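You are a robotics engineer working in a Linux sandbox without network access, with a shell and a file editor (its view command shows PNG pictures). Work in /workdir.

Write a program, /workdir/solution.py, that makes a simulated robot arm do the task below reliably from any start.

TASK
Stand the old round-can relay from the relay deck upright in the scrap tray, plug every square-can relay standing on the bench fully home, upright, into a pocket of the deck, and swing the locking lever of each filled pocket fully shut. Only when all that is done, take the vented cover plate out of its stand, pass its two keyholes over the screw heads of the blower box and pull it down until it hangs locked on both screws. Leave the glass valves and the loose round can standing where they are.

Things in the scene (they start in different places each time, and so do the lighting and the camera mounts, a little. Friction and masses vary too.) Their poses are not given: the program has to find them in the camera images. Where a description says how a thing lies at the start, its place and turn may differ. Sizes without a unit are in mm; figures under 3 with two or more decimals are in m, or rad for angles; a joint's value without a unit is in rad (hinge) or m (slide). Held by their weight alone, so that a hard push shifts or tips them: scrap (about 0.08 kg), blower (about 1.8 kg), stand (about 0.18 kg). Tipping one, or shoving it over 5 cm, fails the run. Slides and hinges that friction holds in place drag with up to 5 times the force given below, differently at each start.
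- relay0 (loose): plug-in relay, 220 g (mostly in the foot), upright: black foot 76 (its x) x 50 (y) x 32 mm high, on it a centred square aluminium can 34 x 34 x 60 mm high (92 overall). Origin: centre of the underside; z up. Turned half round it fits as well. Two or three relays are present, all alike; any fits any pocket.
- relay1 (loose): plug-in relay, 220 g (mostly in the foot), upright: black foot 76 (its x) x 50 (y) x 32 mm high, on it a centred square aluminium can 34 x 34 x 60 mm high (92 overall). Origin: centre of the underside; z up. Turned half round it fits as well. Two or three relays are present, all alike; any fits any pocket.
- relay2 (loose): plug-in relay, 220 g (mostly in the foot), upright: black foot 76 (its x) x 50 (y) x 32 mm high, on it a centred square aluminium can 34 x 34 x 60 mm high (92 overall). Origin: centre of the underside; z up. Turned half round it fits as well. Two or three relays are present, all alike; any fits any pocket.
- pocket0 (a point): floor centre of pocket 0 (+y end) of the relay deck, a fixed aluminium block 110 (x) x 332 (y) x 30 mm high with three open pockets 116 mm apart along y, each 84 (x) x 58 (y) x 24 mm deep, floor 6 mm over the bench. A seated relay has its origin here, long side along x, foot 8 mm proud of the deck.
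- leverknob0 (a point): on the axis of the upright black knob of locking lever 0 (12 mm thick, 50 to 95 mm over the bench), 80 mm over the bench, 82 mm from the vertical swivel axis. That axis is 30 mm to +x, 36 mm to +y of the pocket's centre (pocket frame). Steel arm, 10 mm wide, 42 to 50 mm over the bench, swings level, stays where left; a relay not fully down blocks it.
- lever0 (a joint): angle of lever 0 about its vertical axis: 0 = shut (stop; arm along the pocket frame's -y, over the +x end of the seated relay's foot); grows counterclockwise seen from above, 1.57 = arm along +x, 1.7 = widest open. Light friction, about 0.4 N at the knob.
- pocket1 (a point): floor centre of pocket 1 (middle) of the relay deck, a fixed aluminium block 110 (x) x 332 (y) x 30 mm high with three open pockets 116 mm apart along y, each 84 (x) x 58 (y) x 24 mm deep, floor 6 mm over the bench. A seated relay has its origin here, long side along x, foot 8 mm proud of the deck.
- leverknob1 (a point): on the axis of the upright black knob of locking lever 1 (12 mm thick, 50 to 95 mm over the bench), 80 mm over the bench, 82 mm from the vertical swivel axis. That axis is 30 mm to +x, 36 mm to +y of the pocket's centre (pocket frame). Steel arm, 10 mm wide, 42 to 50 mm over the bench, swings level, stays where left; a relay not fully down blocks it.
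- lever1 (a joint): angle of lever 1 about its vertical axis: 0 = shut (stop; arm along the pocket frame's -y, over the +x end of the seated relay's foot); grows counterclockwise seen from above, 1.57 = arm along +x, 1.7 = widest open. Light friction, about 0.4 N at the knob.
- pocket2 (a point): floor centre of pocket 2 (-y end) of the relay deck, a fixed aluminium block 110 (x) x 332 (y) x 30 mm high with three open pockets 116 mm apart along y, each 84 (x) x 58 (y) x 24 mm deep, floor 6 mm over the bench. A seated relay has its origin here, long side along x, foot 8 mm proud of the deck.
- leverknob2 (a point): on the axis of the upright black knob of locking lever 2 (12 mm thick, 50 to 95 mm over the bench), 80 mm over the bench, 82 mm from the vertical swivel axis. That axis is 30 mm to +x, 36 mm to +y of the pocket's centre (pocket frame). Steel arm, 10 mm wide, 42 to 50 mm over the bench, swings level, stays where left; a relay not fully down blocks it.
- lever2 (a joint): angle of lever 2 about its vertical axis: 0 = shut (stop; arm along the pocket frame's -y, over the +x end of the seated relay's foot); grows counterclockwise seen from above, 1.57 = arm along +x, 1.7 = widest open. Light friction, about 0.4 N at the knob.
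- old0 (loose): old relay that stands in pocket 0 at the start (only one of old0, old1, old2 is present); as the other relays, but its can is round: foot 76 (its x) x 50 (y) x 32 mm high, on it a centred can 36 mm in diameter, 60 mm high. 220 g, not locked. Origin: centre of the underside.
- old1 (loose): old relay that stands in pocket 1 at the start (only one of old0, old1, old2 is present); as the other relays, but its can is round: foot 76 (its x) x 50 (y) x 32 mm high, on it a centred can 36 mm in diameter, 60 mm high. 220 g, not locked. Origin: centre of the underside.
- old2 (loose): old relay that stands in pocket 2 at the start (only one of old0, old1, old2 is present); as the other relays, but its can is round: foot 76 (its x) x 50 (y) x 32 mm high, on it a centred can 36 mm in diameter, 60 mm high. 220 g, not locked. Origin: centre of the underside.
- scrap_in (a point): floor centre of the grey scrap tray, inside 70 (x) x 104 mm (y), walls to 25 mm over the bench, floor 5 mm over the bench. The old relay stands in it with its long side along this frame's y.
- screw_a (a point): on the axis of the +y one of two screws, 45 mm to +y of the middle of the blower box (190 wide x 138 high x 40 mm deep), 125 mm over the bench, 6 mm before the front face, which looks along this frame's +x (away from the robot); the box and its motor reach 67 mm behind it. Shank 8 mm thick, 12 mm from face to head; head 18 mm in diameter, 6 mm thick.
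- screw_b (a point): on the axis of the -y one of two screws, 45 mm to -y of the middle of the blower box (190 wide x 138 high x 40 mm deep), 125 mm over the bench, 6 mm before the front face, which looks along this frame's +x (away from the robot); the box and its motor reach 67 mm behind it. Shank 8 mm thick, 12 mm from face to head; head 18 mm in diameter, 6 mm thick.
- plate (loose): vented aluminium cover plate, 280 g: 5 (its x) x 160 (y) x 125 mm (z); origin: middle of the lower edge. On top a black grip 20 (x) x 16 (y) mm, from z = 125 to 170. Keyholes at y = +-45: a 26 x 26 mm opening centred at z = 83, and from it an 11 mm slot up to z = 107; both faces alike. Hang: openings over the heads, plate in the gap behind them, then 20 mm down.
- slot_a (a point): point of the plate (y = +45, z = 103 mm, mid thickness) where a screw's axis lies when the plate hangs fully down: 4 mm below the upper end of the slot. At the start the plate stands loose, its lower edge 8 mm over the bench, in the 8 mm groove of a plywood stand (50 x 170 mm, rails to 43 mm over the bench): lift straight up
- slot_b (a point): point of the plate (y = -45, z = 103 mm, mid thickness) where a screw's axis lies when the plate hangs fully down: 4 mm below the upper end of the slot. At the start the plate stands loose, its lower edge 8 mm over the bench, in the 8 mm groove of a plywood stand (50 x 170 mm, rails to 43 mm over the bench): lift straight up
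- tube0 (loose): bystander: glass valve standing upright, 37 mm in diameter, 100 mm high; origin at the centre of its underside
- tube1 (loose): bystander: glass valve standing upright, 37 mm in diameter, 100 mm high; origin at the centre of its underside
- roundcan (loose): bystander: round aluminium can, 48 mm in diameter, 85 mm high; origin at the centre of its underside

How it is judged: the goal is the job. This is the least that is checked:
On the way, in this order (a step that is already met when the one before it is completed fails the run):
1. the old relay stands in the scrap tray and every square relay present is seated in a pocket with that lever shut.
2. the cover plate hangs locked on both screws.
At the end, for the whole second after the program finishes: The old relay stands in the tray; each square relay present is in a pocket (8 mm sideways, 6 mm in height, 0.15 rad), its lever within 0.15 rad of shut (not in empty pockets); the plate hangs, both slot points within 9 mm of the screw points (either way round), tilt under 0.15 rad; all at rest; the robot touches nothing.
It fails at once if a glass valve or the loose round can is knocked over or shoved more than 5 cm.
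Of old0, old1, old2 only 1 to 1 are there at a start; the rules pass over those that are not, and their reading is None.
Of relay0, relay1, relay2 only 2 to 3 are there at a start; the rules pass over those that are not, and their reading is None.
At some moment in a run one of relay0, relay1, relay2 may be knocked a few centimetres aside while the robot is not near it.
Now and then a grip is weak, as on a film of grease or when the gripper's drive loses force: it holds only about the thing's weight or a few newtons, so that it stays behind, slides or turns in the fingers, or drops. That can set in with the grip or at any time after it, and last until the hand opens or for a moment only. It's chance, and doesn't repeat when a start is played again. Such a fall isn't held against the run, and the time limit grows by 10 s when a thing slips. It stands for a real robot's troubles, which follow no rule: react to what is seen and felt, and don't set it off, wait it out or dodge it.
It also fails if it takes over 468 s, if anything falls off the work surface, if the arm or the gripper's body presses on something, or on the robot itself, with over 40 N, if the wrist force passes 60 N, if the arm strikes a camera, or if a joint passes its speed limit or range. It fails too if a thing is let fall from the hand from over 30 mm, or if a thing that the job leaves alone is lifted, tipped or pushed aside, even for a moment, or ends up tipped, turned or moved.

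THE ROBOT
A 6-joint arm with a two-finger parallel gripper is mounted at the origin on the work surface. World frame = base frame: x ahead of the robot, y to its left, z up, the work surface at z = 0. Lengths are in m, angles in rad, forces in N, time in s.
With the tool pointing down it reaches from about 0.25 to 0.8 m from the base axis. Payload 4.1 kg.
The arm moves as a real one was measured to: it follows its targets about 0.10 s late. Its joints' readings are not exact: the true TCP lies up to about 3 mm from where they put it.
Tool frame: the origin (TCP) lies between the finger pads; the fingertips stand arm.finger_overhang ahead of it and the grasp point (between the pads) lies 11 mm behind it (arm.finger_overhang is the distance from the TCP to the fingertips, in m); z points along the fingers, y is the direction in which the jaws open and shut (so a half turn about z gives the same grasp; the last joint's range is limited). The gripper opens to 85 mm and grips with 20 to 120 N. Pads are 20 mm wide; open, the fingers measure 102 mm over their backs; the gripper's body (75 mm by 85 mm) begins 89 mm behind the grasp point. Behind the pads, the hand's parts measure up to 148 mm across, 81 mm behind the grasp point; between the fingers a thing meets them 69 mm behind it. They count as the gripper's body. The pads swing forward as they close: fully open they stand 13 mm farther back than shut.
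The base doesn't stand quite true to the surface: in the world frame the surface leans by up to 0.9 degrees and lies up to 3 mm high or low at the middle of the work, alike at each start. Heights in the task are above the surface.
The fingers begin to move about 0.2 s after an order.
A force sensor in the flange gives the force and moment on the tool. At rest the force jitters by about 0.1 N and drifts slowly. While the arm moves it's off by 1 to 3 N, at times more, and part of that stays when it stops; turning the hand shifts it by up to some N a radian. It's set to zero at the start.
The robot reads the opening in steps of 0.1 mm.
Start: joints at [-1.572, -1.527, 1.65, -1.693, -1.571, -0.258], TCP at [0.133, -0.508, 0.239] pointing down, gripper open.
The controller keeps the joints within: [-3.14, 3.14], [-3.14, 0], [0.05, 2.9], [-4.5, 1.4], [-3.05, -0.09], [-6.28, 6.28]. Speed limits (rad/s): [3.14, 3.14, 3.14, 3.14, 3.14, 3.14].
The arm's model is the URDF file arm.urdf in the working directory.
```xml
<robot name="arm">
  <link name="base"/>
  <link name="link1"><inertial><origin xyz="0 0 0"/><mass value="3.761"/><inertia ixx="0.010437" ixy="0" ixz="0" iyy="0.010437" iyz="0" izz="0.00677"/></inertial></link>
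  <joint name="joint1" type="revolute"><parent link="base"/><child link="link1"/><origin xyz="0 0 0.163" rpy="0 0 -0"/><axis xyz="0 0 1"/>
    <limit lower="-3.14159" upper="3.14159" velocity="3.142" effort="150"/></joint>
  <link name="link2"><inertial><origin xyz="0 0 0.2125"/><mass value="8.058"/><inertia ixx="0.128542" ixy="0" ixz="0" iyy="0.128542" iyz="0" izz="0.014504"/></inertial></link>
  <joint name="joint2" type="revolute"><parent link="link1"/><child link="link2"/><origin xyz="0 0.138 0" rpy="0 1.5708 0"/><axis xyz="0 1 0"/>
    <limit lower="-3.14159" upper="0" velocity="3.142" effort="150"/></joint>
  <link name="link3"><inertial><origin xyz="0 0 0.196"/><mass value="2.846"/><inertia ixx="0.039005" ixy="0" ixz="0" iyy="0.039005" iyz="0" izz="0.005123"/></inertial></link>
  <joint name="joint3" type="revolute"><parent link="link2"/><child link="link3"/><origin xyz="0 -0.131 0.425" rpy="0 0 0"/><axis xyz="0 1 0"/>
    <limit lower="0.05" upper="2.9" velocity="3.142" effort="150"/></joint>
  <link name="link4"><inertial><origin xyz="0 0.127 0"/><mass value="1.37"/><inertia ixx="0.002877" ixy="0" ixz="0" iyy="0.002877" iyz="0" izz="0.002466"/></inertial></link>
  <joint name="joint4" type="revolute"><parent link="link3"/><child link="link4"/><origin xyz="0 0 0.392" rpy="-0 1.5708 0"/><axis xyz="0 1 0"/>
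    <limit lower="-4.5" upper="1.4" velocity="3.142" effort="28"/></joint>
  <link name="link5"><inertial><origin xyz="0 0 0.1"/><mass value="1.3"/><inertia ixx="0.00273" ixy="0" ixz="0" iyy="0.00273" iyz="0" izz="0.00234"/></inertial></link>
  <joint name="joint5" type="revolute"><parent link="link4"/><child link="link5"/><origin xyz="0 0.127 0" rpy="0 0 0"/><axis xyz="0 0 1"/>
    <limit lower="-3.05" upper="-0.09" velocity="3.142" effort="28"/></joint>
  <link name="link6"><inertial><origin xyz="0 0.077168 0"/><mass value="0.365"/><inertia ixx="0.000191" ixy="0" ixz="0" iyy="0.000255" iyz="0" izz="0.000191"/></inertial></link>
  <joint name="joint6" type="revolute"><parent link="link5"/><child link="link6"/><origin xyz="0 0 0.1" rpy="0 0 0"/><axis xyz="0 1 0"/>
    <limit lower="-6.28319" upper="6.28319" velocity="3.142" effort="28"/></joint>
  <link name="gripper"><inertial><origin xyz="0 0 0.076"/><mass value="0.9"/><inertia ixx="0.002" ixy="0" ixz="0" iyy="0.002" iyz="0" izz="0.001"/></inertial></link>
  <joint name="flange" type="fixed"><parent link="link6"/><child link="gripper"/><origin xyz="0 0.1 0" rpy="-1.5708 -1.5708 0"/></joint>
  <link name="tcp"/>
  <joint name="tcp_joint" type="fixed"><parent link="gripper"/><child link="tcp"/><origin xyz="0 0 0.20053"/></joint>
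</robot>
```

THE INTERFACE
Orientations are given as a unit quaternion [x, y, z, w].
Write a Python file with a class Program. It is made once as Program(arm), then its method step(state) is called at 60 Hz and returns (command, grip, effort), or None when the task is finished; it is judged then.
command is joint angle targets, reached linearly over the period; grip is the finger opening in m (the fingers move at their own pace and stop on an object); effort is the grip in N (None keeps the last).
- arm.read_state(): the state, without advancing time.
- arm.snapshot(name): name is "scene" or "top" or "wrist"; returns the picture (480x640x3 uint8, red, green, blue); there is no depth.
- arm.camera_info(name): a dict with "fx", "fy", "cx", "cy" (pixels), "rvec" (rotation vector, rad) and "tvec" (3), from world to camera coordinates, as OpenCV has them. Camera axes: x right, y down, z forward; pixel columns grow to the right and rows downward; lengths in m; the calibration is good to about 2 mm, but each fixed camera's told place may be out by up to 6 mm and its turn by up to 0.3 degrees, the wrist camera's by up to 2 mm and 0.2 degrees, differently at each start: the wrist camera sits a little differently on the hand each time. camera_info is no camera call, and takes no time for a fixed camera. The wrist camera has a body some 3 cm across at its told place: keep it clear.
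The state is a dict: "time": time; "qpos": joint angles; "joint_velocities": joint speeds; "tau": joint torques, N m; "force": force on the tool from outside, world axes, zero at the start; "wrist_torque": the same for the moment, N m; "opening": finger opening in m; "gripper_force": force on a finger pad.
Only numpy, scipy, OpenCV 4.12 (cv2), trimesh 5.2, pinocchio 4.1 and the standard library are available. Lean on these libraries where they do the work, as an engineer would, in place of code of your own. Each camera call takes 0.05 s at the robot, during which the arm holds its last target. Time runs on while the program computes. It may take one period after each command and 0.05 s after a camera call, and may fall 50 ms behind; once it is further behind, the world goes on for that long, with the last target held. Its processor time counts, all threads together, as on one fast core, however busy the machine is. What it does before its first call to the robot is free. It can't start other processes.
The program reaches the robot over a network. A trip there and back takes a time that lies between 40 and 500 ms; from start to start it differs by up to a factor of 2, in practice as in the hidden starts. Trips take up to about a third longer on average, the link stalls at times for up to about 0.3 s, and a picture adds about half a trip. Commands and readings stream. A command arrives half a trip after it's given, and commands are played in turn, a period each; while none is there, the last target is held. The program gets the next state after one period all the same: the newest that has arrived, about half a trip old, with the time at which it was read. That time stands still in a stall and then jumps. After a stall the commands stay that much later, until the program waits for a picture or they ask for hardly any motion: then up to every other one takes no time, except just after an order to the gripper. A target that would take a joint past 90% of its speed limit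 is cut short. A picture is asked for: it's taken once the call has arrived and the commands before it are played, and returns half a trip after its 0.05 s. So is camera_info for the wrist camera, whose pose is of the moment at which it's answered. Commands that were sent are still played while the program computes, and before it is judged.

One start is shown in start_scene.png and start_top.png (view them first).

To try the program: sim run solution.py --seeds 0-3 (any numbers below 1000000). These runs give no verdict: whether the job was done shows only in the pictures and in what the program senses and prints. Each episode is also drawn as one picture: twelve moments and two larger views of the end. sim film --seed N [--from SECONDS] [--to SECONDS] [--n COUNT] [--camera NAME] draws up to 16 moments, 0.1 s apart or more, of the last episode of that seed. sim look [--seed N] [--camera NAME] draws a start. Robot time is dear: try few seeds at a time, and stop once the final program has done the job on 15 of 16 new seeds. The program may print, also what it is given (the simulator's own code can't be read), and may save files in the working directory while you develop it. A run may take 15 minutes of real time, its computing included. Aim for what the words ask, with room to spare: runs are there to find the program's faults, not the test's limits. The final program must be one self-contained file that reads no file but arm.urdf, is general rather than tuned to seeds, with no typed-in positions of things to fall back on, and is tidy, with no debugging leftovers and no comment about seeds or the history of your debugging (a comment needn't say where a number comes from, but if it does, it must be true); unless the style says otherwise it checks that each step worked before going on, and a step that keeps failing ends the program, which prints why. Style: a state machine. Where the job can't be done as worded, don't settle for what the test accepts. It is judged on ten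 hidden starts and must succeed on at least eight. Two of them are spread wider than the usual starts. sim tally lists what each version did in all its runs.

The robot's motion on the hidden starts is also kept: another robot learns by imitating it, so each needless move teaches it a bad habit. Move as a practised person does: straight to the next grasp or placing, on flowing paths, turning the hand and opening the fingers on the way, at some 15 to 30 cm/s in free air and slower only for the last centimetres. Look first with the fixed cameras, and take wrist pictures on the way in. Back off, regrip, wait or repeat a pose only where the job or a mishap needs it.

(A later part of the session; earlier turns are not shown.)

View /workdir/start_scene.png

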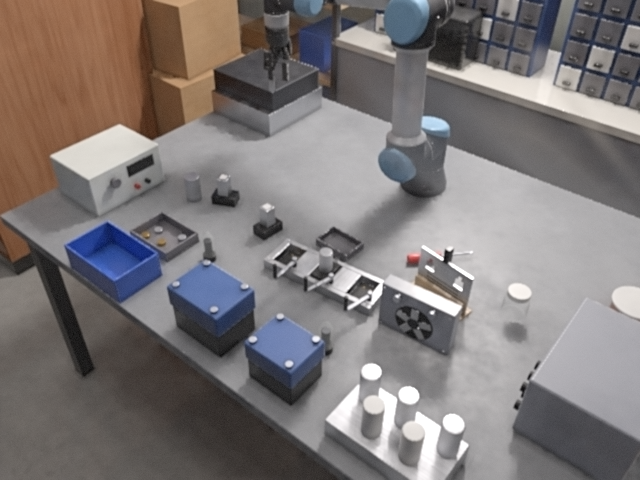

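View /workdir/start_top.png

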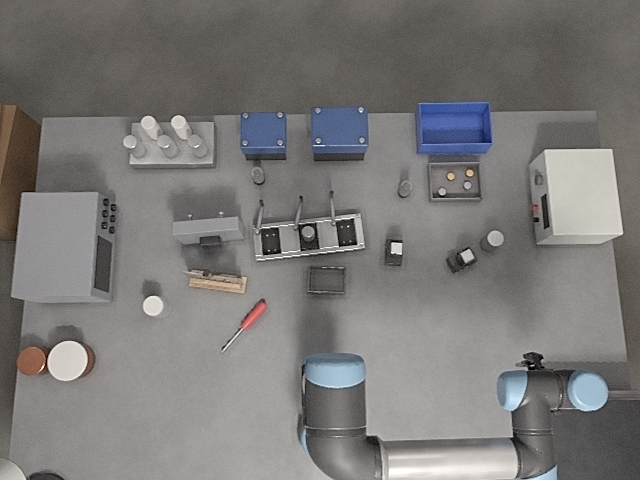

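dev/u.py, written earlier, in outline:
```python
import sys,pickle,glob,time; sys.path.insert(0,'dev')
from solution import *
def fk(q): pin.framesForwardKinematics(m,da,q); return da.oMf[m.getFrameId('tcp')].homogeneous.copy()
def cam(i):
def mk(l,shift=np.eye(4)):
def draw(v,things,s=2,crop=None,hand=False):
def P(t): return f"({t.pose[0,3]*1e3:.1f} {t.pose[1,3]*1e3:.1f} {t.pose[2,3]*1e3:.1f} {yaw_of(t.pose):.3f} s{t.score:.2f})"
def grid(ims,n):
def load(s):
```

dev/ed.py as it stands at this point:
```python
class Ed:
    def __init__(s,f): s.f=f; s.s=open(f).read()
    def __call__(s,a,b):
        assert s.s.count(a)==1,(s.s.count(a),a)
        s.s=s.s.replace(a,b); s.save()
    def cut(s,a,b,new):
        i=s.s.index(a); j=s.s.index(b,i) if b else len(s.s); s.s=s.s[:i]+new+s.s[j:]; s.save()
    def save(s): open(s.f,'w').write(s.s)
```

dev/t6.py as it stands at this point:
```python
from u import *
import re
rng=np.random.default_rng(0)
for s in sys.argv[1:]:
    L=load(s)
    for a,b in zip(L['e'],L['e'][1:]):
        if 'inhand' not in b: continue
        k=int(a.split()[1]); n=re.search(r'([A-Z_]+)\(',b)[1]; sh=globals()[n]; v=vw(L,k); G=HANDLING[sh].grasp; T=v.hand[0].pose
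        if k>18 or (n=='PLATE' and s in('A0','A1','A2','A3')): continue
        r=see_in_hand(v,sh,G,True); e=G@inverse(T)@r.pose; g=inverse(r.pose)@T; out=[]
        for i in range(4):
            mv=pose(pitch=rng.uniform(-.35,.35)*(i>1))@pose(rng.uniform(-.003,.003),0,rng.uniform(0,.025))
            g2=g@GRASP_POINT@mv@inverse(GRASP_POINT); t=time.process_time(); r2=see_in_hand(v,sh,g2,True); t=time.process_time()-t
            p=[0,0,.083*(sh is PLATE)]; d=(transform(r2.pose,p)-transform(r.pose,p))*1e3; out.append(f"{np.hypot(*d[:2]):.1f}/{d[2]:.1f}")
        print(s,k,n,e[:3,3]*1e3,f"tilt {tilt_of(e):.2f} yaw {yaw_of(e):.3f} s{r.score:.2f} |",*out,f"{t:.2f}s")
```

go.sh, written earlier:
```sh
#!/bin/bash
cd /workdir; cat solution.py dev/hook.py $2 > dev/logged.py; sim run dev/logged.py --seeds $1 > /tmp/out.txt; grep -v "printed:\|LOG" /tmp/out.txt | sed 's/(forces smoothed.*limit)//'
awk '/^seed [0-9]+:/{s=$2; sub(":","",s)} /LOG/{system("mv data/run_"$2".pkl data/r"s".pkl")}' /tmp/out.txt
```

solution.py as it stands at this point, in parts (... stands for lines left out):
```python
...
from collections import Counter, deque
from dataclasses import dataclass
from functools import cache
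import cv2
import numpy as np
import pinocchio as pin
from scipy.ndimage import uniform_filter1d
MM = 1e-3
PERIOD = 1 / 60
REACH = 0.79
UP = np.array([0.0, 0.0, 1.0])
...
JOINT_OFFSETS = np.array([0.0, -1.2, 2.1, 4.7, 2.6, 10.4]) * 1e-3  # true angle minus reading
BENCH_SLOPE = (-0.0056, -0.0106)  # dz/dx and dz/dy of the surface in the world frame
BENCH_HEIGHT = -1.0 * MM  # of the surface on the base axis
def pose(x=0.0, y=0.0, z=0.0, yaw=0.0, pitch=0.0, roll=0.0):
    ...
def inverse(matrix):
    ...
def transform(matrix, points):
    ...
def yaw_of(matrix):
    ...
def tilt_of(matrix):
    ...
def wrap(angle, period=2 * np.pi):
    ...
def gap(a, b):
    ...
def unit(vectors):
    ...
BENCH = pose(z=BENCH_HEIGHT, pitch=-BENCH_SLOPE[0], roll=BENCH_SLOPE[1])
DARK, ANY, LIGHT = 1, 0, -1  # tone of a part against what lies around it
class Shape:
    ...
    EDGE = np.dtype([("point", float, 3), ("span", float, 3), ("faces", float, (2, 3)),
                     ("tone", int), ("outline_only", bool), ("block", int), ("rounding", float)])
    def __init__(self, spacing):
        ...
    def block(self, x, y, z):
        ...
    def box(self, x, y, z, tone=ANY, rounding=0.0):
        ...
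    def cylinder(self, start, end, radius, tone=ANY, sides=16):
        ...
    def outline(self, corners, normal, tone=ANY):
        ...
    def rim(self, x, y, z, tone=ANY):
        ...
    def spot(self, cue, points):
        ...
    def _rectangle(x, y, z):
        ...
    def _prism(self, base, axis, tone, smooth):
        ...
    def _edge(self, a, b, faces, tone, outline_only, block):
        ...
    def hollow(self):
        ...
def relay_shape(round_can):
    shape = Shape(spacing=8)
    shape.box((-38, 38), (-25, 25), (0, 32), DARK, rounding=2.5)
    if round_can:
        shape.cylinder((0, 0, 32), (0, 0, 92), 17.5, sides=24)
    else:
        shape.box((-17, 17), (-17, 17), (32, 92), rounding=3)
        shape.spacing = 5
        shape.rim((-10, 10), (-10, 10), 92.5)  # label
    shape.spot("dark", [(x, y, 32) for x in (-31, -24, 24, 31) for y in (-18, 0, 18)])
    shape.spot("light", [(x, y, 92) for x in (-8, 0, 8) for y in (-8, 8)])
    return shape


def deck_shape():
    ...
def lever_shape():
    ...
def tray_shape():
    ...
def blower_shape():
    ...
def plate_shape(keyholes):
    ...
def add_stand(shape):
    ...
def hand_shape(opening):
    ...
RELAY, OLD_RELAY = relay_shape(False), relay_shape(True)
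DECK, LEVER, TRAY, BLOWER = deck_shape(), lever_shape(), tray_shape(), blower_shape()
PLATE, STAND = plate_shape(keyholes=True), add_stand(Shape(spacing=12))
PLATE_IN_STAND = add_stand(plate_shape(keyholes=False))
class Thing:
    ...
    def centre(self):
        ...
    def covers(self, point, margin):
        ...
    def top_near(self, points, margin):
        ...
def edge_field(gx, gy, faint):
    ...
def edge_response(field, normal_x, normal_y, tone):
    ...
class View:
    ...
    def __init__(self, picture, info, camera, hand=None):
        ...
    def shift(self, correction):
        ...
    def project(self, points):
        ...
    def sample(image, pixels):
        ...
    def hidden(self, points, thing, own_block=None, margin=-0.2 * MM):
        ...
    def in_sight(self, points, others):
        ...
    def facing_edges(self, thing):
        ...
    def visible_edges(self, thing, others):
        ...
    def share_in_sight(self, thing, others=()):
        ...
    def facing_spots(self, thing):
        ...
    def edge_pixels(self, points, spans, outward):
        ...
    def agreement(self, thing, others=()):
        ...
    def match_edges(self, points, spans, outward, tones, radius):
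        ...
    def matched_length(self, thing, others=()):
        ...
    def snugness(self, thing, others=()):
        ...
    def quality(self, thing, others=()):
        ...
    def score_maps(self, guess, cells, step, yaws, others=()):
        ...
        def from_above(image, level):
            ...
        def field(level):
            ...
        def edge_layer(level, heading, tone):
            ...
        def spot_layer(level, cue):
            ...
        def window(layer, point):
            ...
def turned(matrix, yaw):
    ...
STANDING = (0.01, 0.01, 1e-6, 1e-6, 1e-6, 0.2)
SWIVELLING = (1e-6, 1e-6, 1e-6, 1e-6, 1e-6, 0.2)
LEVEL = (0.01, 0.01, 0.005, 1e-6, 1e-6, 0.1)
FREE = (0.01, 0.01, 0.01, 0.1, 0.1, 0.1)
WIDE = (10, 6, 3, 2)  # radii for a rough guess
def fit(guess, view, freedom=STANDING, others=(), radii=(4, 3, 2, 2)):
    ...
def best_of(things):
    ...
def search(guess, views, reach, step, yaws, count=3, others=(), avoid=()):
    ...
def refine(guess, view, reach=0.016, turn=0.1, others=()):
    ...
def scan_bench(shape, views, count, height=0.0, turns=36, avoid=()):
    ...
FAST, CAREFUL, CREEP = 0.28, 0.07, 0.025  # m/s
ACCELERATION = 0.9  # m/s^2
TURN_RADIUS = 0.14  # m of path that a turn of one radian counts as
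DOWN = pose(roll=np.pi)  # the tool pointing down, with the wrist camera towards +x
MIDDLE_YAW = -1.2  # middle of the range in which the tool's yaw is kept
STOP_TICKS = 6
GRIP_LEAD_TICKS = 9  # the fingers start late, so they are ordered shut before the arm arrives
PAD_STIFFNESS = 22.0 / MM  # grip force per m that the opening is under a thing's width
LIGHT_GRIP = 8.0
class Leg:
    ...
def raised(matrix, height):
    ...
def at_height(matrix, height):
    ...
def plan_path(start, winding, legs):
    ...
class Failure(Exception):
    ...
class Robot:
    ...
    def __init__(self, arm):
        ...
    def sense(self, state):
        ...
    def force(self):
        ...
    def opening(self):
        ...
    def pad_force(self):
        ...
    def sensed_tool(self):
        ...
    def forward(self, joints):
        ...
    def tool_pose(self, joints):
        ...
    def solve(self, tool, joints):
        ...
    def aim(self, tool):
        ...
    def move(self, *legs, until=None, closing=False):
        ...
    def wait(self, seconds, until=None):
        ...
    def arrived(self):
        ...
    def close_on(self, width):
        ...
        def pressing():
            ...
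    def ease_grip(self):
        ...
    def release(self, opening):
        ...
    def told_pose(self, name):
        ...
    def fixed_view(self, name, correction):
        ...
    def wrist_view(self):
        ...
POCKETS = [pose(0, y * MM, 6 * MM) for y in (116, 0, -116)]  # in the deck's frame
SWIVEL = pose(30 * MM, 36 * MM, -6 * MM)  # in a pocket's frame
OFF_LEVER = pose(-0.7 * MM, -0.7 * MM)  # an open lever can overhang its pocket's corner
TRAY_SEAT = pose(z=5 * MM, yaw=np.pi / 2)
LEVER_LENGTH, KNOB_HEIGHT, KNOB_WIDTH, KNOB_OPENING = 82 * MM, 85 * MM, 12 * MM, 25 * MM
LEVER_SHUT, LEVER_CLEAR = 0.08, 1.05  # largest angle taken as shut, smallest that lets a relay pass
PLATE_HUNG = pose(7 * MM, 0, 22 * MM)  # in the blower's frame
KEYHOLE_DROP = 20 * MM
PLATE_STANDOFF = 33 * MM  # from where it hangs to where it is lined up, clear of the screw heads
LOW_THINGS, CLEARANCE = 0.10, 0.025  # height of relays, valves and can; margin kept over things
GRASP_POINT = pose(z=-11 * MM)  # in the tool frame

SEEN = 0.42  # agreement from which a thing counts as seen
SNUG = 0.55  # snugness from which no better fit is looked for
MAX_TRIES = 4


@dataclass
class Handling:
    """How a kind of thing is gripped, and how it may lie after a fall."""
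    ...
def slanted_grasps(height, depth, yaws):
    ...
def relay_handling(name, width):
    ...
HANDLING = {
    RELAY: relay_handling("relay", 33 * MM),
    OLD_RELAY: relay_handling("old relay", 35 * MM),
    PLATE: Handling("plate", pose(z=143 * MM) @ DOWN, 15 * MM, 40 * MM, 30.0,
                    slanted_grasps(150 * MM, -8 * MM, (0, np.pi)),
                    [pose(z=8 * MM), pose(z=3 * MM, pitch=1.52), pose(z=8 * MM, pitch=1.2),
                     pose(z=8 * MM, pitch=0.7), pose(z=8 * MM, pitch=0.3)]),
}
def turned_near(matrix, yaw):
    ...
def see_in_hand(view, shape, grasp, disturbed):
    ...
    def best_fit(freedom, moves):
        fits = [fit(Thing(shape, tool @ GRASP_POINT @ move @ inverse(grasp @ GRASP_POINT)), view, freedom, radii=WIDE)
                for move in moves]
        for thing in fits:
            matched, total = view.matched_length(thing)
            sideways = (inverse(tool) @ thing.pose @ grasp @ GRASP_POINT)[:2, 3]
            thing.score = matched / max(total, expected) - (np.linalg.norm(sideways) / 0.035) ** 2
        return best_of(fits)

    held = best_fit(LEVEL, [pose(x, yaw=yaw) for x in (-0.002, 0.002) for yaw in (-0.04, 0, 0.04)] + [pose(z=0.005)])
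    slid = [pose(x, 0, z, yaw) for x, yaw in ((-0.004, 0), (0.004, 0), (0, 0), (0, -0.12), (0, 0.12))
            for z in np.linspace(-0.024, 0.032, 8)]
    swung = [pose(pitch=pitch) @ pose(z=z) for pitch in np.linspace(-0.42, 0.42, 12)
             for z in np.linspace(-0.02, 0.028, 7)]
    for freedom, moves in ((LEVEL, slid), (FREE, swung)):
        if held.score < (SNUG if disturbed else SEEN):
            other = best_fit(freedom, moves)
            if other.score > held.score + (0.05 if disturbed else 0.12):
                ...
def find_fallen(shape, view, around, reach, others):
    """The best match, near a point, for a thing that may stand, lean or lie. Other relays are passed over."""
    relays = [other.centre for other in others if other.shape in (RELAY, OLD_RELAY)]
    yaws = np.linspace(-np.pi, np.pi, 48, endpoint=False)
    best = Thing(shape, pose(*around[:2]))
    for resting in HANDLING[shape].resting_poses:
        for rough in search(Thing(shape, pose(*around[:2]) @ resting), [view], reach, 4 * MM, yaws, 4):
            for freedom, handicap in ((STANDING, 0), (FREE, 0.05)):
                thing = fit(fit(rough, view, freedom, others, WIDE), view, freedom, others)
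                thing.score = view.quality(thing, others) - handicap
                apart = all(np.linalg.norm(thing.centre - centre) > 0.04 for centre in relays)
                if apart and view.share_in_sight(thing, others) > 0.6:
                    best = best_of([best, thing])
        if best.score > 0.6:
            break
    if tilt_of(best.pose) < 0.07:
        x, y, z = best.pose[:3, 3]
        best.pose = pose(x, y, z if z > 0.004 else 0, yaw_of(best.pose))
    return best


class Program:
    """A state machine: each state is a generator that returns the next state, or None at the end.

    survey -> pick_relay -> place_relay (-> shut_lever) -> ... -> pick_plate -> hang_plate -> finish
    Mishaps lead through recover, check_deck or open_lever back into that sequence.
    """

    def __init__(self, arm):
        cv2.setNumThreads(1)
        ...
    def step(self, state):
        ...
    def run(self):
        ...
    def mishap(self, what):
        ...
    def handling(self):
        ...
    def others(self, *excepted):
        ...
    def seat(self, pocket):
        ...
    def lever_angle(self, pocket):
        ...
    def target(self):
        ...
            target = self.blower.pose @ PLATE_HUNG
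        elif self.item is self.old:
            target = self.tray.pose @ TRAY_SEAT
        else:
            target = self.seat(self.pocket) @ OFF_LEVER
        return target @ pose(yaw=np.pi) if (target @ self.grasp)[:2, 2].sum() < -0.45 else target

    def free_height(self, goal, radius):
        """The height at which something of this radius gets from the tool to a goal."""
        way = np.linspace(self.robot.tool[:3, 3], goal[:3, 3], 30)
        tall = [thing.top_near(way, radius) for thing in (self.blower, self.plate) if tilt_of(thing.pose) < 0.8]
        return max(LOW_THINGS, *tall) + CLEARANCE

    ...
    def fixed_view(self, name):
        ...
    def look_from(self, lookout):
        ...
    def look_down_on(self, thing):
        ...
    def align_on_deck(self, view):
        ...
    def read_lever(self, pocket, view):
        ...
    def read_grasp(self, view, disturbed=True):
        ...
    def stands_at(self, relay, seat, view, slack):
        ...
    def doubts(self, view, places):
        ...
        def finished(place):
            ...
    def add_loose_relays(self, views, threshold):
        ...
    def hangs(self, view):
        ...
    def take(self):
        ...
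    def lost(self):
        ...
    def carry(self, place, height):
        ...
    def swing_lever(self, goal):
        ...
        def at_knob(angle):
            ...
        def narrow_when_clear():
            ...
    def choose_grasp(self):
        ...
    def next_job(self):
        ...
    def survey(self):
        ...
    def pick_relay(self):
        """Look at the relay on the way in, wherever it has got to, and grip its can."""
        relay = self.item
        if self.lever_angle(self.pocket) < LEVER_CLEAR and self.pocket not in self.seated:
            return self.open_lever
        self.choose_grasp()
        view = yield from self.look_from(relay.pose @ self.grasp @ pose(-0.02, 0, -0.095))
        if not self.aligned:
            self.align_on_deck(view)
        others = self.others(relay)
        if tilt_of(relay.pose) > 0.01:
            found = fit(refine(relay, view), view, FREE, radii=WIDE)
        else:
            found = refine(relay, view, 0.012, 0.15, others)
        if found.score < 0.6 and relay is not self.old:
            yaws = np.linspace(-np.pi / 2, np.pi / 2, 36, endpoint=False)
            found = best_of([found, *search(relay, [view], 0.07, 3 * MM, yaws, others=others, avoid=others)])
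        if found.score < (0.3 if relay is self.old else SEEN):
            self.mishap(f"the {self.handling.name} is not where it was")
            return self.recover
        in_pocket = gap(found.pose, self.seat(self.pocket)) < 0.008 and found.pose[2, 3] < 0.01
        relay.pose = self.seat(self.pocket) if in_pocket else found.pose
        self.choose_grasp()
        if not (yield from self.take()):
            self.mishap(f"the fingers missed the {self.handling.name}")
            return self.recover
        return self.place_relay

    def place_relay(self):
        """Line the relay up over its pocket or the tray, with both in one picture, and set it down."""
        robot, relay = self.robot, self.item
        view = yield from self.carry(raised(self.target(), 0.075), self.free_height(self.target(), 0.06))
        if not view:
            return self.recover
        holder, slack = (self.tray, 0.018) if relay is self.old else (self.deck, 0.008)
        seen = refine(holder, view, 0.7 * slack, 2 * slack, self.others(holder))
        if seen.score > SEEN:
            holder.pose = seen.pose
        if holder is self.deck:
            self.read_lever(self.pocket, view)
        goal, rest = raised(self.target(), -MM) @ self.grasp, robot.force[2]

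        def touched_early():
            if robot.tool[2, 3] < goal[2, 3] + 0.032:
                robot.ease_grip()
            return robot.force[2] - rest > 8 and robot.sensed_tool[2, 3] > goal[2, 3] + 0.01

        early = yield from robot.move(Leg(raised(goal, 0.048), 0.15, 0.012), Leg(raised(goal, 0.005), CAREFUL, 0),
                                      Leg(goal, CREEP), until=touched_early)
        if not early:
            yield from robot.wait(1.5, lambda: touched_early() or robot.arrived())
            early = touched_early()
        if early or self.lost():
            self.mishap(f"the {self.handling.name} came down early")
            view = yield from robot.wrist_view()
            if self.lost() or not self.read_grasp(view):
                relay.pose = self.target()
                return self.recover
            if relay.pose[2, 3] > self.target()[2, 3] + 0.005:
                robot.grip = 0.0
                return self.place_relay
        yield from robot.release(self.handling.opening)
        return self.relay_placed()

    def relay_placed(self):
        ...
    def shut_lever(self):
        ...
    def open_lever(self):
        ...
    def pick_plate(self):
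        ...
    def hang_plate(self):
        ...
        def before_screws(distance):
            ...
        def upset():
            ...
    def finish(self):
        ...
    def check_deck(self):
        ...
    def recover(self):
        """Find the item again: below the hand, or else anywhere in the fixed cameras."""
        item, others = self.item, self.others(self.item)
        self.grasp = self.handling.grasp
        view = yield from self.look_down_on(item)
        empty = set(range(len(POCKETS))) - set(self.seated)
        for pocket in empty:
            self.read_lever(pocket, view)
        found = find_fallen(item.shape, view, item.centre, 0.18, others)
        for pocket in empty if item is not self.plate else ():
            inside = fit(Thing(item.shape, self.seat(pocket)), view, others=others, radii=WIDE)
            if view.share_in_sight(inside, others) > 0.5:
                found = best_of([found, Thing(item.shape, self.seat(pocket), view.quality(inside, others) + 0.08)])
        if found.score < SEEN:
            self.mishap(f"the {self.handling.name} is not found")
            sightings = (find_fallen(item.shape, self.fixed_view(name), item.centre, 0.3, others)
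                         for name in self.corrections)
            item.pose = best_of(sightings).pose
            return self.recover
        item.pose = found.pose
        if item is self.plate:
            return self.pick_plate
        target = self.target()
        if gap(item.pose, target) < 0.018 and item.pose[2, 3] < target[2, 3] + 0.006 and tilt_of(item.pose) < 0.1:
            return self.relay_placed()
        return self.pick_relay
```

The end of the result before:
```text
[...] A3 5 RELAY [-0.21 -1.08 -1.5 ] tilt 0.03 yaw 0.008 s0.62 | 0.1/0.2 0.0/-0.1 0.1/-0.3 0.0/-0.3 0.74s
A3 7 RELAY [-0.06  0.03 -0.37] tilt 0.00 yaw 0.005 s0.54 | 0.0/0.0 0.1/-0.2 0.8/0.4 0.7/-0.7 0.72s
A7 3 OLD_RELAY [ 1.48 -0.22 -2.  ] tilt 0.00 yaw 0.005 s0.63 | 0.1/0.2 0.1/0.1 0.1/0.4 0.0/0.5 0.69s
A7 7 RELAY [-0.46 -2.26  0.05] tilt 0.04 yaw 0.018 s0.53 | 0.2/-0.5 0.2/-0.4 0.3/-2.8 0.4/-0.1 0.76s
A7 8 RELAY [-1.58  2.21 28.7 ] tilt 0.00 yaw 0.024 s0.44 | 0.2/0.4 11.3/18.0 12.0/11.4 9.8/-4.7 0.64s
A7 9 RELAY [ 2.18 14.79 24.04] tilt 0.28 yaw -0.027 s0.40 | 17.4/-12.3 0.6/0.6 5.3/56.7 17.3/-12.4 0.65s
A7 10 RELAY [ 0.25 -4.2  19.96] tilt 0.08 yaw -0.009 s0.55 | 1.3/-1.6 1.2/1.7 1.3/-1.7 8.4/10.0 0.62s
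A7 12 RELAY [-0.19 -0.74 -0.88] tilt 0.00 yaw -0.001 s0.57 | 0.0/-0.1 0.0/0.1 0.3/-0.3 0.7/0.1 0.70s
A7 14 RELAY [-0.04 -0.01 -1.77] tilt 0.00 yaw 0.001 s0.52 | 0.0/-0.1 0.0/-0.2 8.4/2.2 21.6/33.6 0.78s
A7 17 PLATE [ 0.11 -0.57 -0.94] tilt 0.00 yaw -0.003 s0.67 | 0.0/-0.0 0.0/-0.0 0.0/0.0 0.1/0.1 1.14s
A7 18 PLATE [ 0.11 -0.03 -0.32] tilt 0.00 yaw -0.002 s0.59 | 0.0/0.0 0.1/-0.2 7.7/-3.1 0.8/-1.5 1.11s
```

```bash
cd /workdir; cat > dev/t7.py <<'E'
from u import *
import re
V=[]
for s in 'A0 A1 A2 A3 A4 A5 A6 A7'.split():
    L=load(s)
    for a,b in zip(L['e'],L['e'][1:]):
        if 'inhand RELAY' in b and not(s=='A7' and int(a.split()[1]) in(8,9,10)):
            v=vw(L,int(a.split()[1])); V.append((v,see_in_hand(v,RELAY,HANDLING[RELAY].grasp,False).pose))
def relay(rf=2.5,rc=3,lab=10,lz=92.5,z0=0,z1=32,cut=1):
    s=Shape(8); s.box((-38,38),(-25,25),(z0,z1),DARK,rf); s.box((-17,17),(-17,17),(32,92),ANY,rc); s.spacing=5; s.rim((-lab,lab),(-lab,lab),lz)
    if cut: s.edges=s.edges[~((s.edges['block']==1)&(s.edges['point'][:,2]<.033))]; s.edges['outline_only']|=abs(s.edges['span'][:,2])>.001
    return s
def ev(x,f=LEVEL):
    sh=relay(*x); r=[fit(Thing(sh,p),v,f) for v,p in V]; return np.mean([v.snugness(t) for (v,_),t in zip(V,r)]),np.mean([tilt_of(t.pose) for t in r]),np.median([(HANDLING[RELAY].grasp@inverse(v.hand[0].pose)@t.pose)[:3,3]*1e3 for (v,_),t in zip(V,r)],0)
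x=list(relay.__defaults__); print(ev(x[:6]+[0]),ev(x),ev(x,FREE))
for st in(1,1,.5,.5,.25):
    b=ev(x)[0]
    for i in range(6):
        for d in(-st,st):
            y=list(x);y[i]+=d;c=ev(y)[0]
            if c>b and y[3]>=92:b,x=c,y;break
    print(x,ev(x),ev(x,FREE))
cv2.imwrite('looks/z.png',grid([draw(v,[fit(Thing(relay(*x),p),v,LEVEL)],3,(180,205,380,385)) for v,p in V[::3]][:6],3))
E
OMP_NUM_THREADS=1 python3 dev/t7.py
```

View /workdir/looks/z.png

```text
(np.float64(0.5388745287105394), np.float64(0.0006046339279646511), array([-0.11,  0.1 , -0.92])) (np.float64(0.5563928721773598), np.float64(0.0006046339268499872), array([-0.07,  0.14, -1.17])) (np.float64(0.6198809599029742), np.float64(0.014109701258643487), array([-0.08, -0.48, -1.52]))
[1.5, 3, 10, 93.5, 0, 31, 1] (np.float64(0.6206796962695098), np.float64(0.0006046339155959637), array([-0.03,  0.34, -1.38])) (np.float64(0.6349357710165623), np.float64(0.005714507261314818), array([-0.04,  0.37, -2.01]))
[0.5, 3, 10, 93.5, 1, 31, 1] (np.float64(0.6430814196187816), np.float64(0.000604633951501786), array([ 0.02,  0.64, -1.86])) (np.float64(0.6546987678919511), np.float64(0.005116932506682733), array([-0.02,  0.69, -2.36]))
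[0.0, 2.5, 10, 94.0, 1.5, 31, 1] (np.float64(0.6500027723607837), np.float64(0.0006046339498514173), array([ 0.03,  0.95, -2.74])) (np.float64(0.6636583987772868), np.float64(0.005972507757447326), array([-0.05,  1.  , -3.08]))
[0.0, 2.5, 10, 94.0, 2.0, 31, 1] (np.float64(0.6517067654341197), np.float64(0.000604633941927779), array([ 0.03,  0.96, -2.72])) (np.float64(0.664544713278026), np.float64(0.005985691586311105), array([-0.05,  0.97, -3.09]))
[0.25, 2.5, 10, 94.0, 2.0, 31, 1] (np.float64(0.6524000418030835), np.float64(0.0006046339284149486), array([ 0.01,  0.88, -2.59])) (np.float64(0.6655782046932288), np.float64(0.005992920113838602), array([-0.04,  0.88, -2.97]))
```

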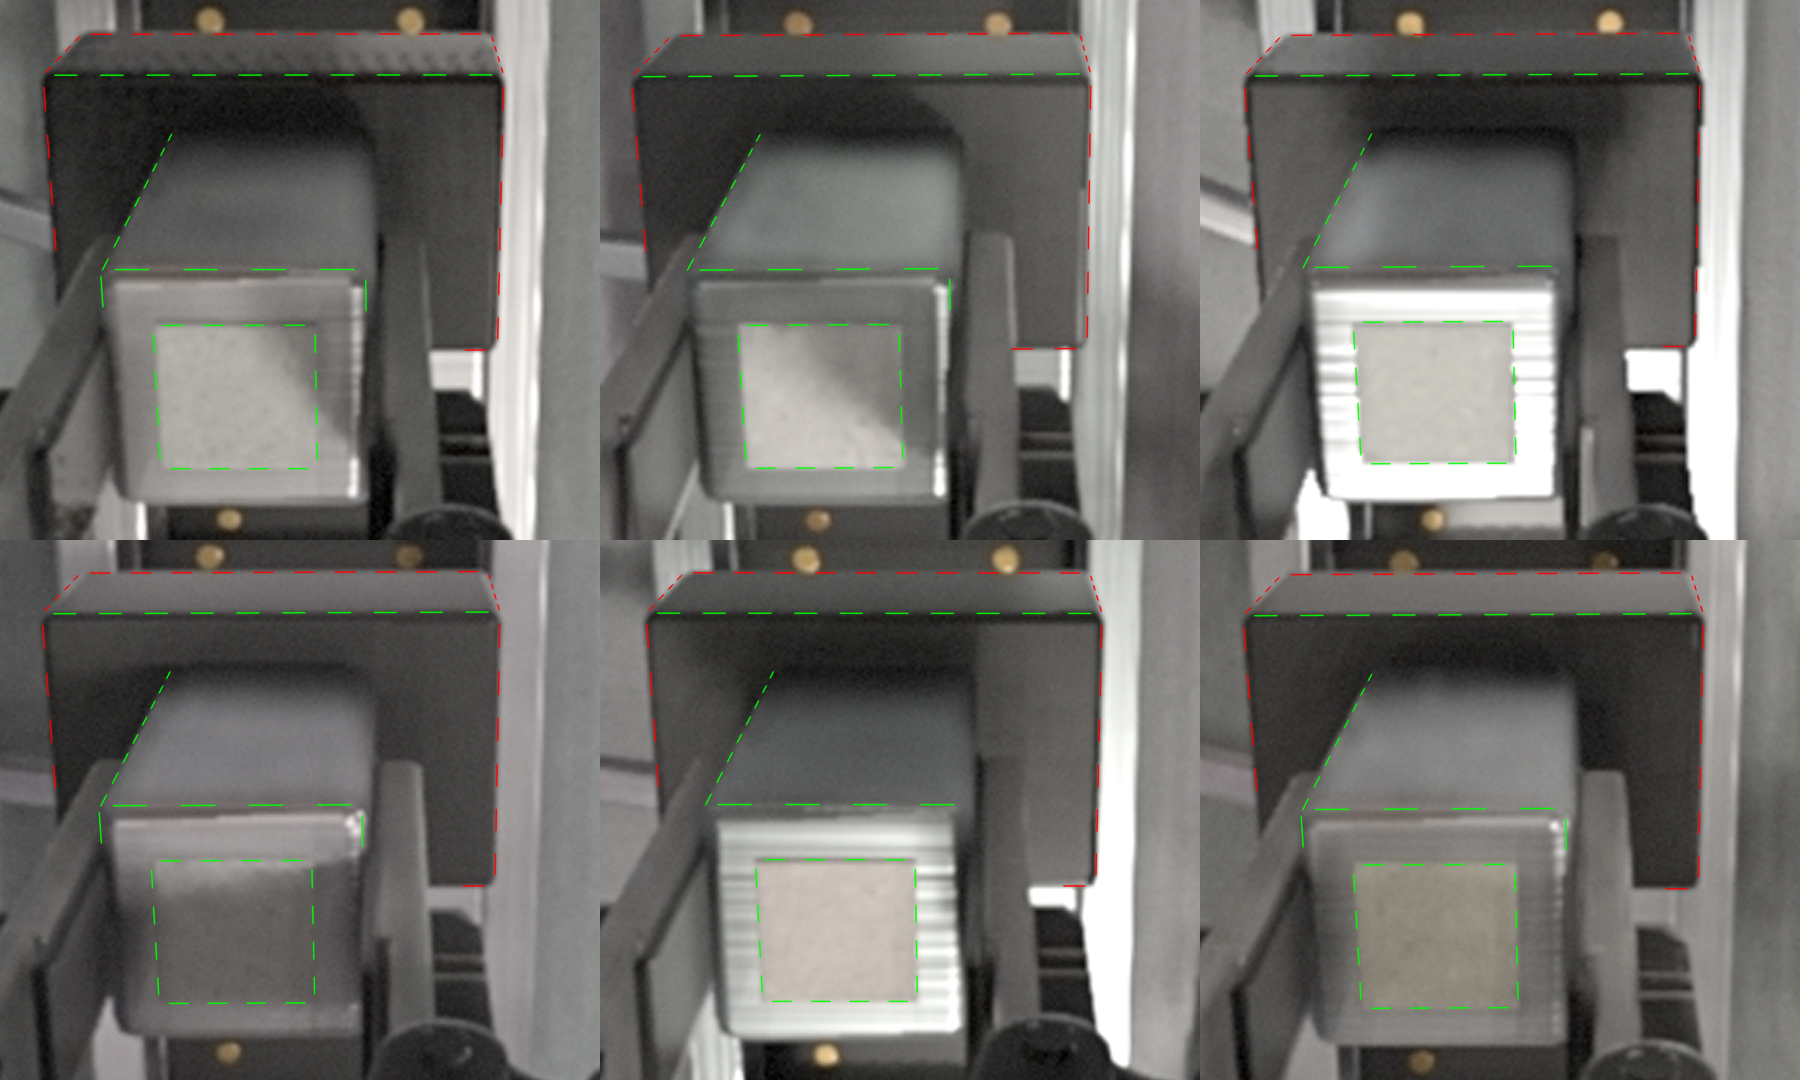

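```bash
cd /workdir; python3 - <<'E'
import sys; sys.path.insert(0,'dev')
from ed import Ed
R=Ed('solution.py')
R("(0, 32), DARK, rounding=2.5)","(0, 31.5), DARK, rounding=1.5)")
R("(32, 92), rounding=3)","(30, 92), rounding=4)");R("92.5)  # label","93.5)  # label");R("((0, 0, 32), (0, 0, 92)","((0, 0, 30), (0, 0, 92)")
R("raised(self.target(), -MM)","raised(self.target(), -1.5 * MM)")
R("SNUG = 0.55","SNUG = 0.58")
R("(0.05 if disturbed else 0.12)","(0.07 if disturbed else 0.12)")
R("""            if relay.pose[2, 3] > self.target()[2, 3] + 0.005:
                robot.grip = 0.0
                return self.place_relay
""","""            if not self.is_placed():
                robot.grip = 0.0
                return self.place_relay
""")
R.cut("        target = self.target()\n        if gap(item.pose",None,"        return self.relay_placed() if self.is_placed() else self.pick_relay\n")
R("    def free_height(",'''    def is_placed(self):
        """Whether the relay being moved is upright and fully down in its pocket or the tray."""
        now, target = self.item.pose, self.target()
        return gap(now, target) < 0.02 and now[2, 3] < target[2, 3] + 0.005 and tilt_of(now) < 0.12

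    def free_height(''')
E
cat > dev/inj.py <<'E'
_I=dict(done=set(),t=None,n=0); _rng=np.random.default_rng(_tm.time_ns())
def _inject(s,st,r):
    if s._n=='place_relay' and id(s.item) not in _I['done']:
        _I['done'].add(id(s.item)); _I['n']=0; _I['t']=int(_rng.uniform(25,55+gap(s.item.pose,s.target())/.28*60)); _e(f"  INJECT {_I['t']}")
    _I['n']+=1
    if _I['t'] and _I['t']<=_I['n']<_I['t']+14: return r[0],.042,r[2]
    return r
E
export OMP_NUM_THREADS=1; for p in "A0 A4" "A1 A5" "A2 A6" "A3 A7"; do python3 dev/t6.py $p > "/tmp/b$p" & done; wait; cat /tmp/bA* | grep -v PLATE; dev/go.sh 8-11 dev/inj.py
```

```text
A0 3 OLD_RELAY [ 0.63  0.22 -1.33] tilt 0.00 yaw 0.017 s0.71 | 0.0/-0.0 0.1/-0.4 9.4/-5.3 0.5/-0.1 0.75s
A0 5 RELAY [-0.25 -0.16 -0.54] tilt 0.00 yaw 0.004 s0.57 | 0.2/0.4 0.1/-0.2 0.8/-0.6 0.7/-0.5 0.80s
A0 7 RELAY [-0.01  0.39 -0.83] tilt 0.00 yaw 0.011 s0.57 | 0.1/0.2 0.1/0.3 0.4/-0.2 0.4/-0.2 0.79s
A4 3 OLD_RELAY [ 0.97  0.28 -4.86] tilt 0.00 yaw 0.011 s0.60 | 0.0/0.1 0.0/-0.1 0.5/0.3 0.5/-0.3 0.72s
A4 5 RELAY [ 0.08 -1.5  -3.73] tilt 0.04 yaw 0.007 s0.57 | 0.2/-0.1 0.1/-0.1 4.7/0.5 0.1/0.2 0.80s
A4 7 RELAY [-0.02 -0.45 -1.72] tilt 0.00 yaw 0.004 s0.50 | 0.1/0.2 0.1/0.2 13.1/-10.1 24.6/50.3 0.87s
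A4 9 RELAY [ 0.07 -1.02 -8.01] tilt 0.03 yaw -0.002 s0.58 | 0.0/-0.0 0.0/-0.1 0.0/-0.0 0.0/-0.3 0.87s
A1 5 OLD_RELAY [ 2.37  1.12 -1.19] tilt 0.00 yaw 0.003 s0.59 | 0.5/-0.1 0.6/-0.3 0.4/-0.1 0.6/-0.1 0.75s
A1 7 RELAY [ 0.05 -0.33 -2.49] tilt 0.00 yaw -0.001 s0.63 | 0.1/0.4 0.0/-0.0 0.2/0.5 0.2/0.6 0.82s
A1 9 RELAY [ 0.03  0.18 -1.28] tilt 0.00 yaw 0.009 s0.63 | 0.1/0.3 0.1/0.2 0.3/0.3 0.3/0.2 0.79s
A1 11 RELAY [-0.22  0.09 -0.46] tilt 0.00 yaw 0.003 s0.71 | 0.0/0.1 0.1/0.1 0.2/-0.0 0.2/0.0 0.75s
A5 3 OLD_RELAY [ 0.58  0.84 -4.  ] tilt 0.00 yaw 0.019 s0.72 | 0.1/0.1 0.0/-0.0 0.3/0.8 0.2/0.2 0.76s
A5 5 RELAY [-0.19 -0.04 -2.45] tilt 0.00 yaw -0.002 s0.64 | 0.0/0.0 0.0/0.1 0.4/0.1 0.3/0.2 0.83s
A5 7 RELAY [-0.02  0.25 -2.2 ] tilt 0.00 yaw 0.000 s0.61 | 0.2/-0.6 0.0/-0.0 0.1/-0.0 0.1/-0.2 0.31s
A2 3 OLD_RELAY [ 0.53  0.24 -2.93] tilt 0.00 yaw -0.000 s0.67 | 0.0/-0.1 0.0/-0.1 0.2/-0.2 0.2/-0.2 0.72s
A2 11 RELAY [ 0.02  0.77 -2.11] tilt 0.00 yaw 0.009 s0.65 | 0.2/0.5 0.1/-0.3 0.3/-0.6 0.3/-0.4 0.82s
A2 13 RELAY [ 0.02  0.36 -2.55] tilt 0.00 yaw 0.002 s0.67 | 0.0/-0.0 0.1/0.1 0.1/-0.0 0.1/-0.1 0.82s
A6 3 OLD_RELAY [ 1.03  0.68 -3.5 ] tilt 0.00 yaw 0.005 s0.59 | 0.2/0.5 0.2/0.4 0.8/2.4 1.2/2.4 0.75s
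A6 5 RELAY [-0.49  0.11 -0.16] tilt 0.00 yaw 0.006 s0.56 | 0.1/-0.2 0.0/0.0 13.9/-1.0 0.9/-0.4 0.78s
A6 7 RELAY [-0.1  -0.09 -0.98] tilt 0.00 yaw 0.003 s0.56 | 0.0/0.1 0.1/0.3 0.2/-0.2 13.4/-0.2 0.84s
A6 9 RELAY [ 0.07  0.22 -0.3 ] tilt 0.00 yaw 0.009 s0.50 | 0.1/-0.1 0.0/-0.5 7.9/0.1 0.2/0.2 0.88s
A3 3 OLD_RELAY [ 0.86  0.21 -2.33] tilt 0.00 yaw 0.013 s0.68 | 0.1/0.2 0.0/0.1 0.1/0.5 0.4/1.0 0.69s
A3 5 RELAY [ 0.12  0.3  -0.74] tilt 0.00 yaw 0.018 s0.59 | 0.2/0.9 0.1/-0.1 0.6/-0.8 0.6/-0.7 0.88s
A3 7 RELAY [ 0.08  0.26 -1.13] tilt 0.00 yaw 0.005 s0.58 | 0.0/0.2 0.1/0.2 0.2/-0.2 0.2/-0.4 0.84s
A7 3 OLD_RELAY [ 1.55  0.1  -2.59] tilt 0.00 yaw 0.006 s0.68 | 0.0/0.1 0.2/0.3 0.8/-0.1 0.8/-0.1 0.76s
A7 7 RELAY [ 0.34 -0.24  0.13] tilt 0.00 yaw 0.043 s0.50 | 0.3/0.5 0.1/0.1 13.8/-4.2 0.7/-0.4 0.82s
A7 8 RELAY [-1.55 -3.28 13.26] tilt 0.00 yaw -0.012 s0.40 | 1.7/7.3 2.6/11.3 11.2/12.8 14.7/49.2 0.80s
A7 9 RELAY [0.16 1.09 4.51] tilt 0.00 yaw -0.002 s0.36 | 11.3/10.7 11.3/10.7 8.3/14.1 11.4/10.8 0.81s
A7 10 RELAY [-0.4  -7.71 15.63] tilt 0.10 yaw -0.005 s0.53 | 1.2/9.1 0.1/0.1 6.1/6.9 10.8/14.6 0.74s
A7 12 RELAY [-0.13 -0.65 -0.54] tilt 0.00 yaw 0.006 s0.59 | 0.2/-0.4 0.0/0.0 0.6/-0.7 1.3/-0.6 0.81s
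A7 14 RELAY [ 0.08  0.07 -1.11] tilt 0.00 yaw 0.006 s0.53 | 0.3/-1.1 0.1/0.1 17.7/3.9 0.3/-0.1 0.82s
seed 8: ran (19.79 s, 3.57 s of it while the program computed)
  peaks : {'wrist_N': 3.29, 'joint_speed': 0.84}
    12.2 s: the old relay slipped out of the fingers.
    Stopped in pick_relay: the point [0.662 0.053 0.141] is out of reach.
seed 9: ran (62.8 s, 16.92 s of it while the program computed)
  peaks : {'wrist_N': 3.8, 'joint_speed': 0.66}
    11.0 s: the old relay slipped out of the fingers.
    20.0 s: the old relay slipped out of the fingers.
    29.2 s: the fingers missed the old relay.
    34.7 s: the old relay is not where it was.
    41.3 s: the fingers missed the old relay.
    48.6 s: the fingers missed the old relay.
    54.2 s: the old relay is not where it was.
    61.2 s: the fingers missed the old relay.
    Stopped in pick_relay: the fingers missed the old relay, 4 times.
seed 10: stopped at 76.98 s: the arm or the gripper's body pressed on something with over 40 N (gripper body/arm wrist3 on blower_c0) (76.98 s, 10.07 s of it while the program computed)
  peaks : {'wrist_N': 42.52, 'joint_speed': 0.89}
    11.4 s: the old relay slipped out of the fingers.
    28.4 s: the relay slipped out of the fingers.
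    49.0 s: the relay slipped out of the fingers.
    63.7 s: the relay slipped out of the fingers.
    70.6 s: the relay is not where it was.
seed 11: ran (41.41 s, 11.57 s of it while the program computed)
  peaks : {'wrist_N': 3.34, 'joint_speed': 0.87}
    10.6 s: the old relay slipped out of the fingers.
    12.0 s: the old relay is not found.
    23.5 s: the fingers missed the old relay.
    28.6 s: the old relay is not where it was.
    33.4 s: the fingers missed the old relay.
    Stopped in pick_relay: the point [ 0.664 -0.112  0.142] is out of reach.
seed 8 drawn, picture: /workdir/pics/film_42_8.png
seed 9 drawn, picture: /workdir/pics/film_42_9.png
seed 10 drawn, picture: /workdir/pics/film_42_10.png
seed 11 drawn, picture: /workdir/pics/film_42_11.png
4 run
```

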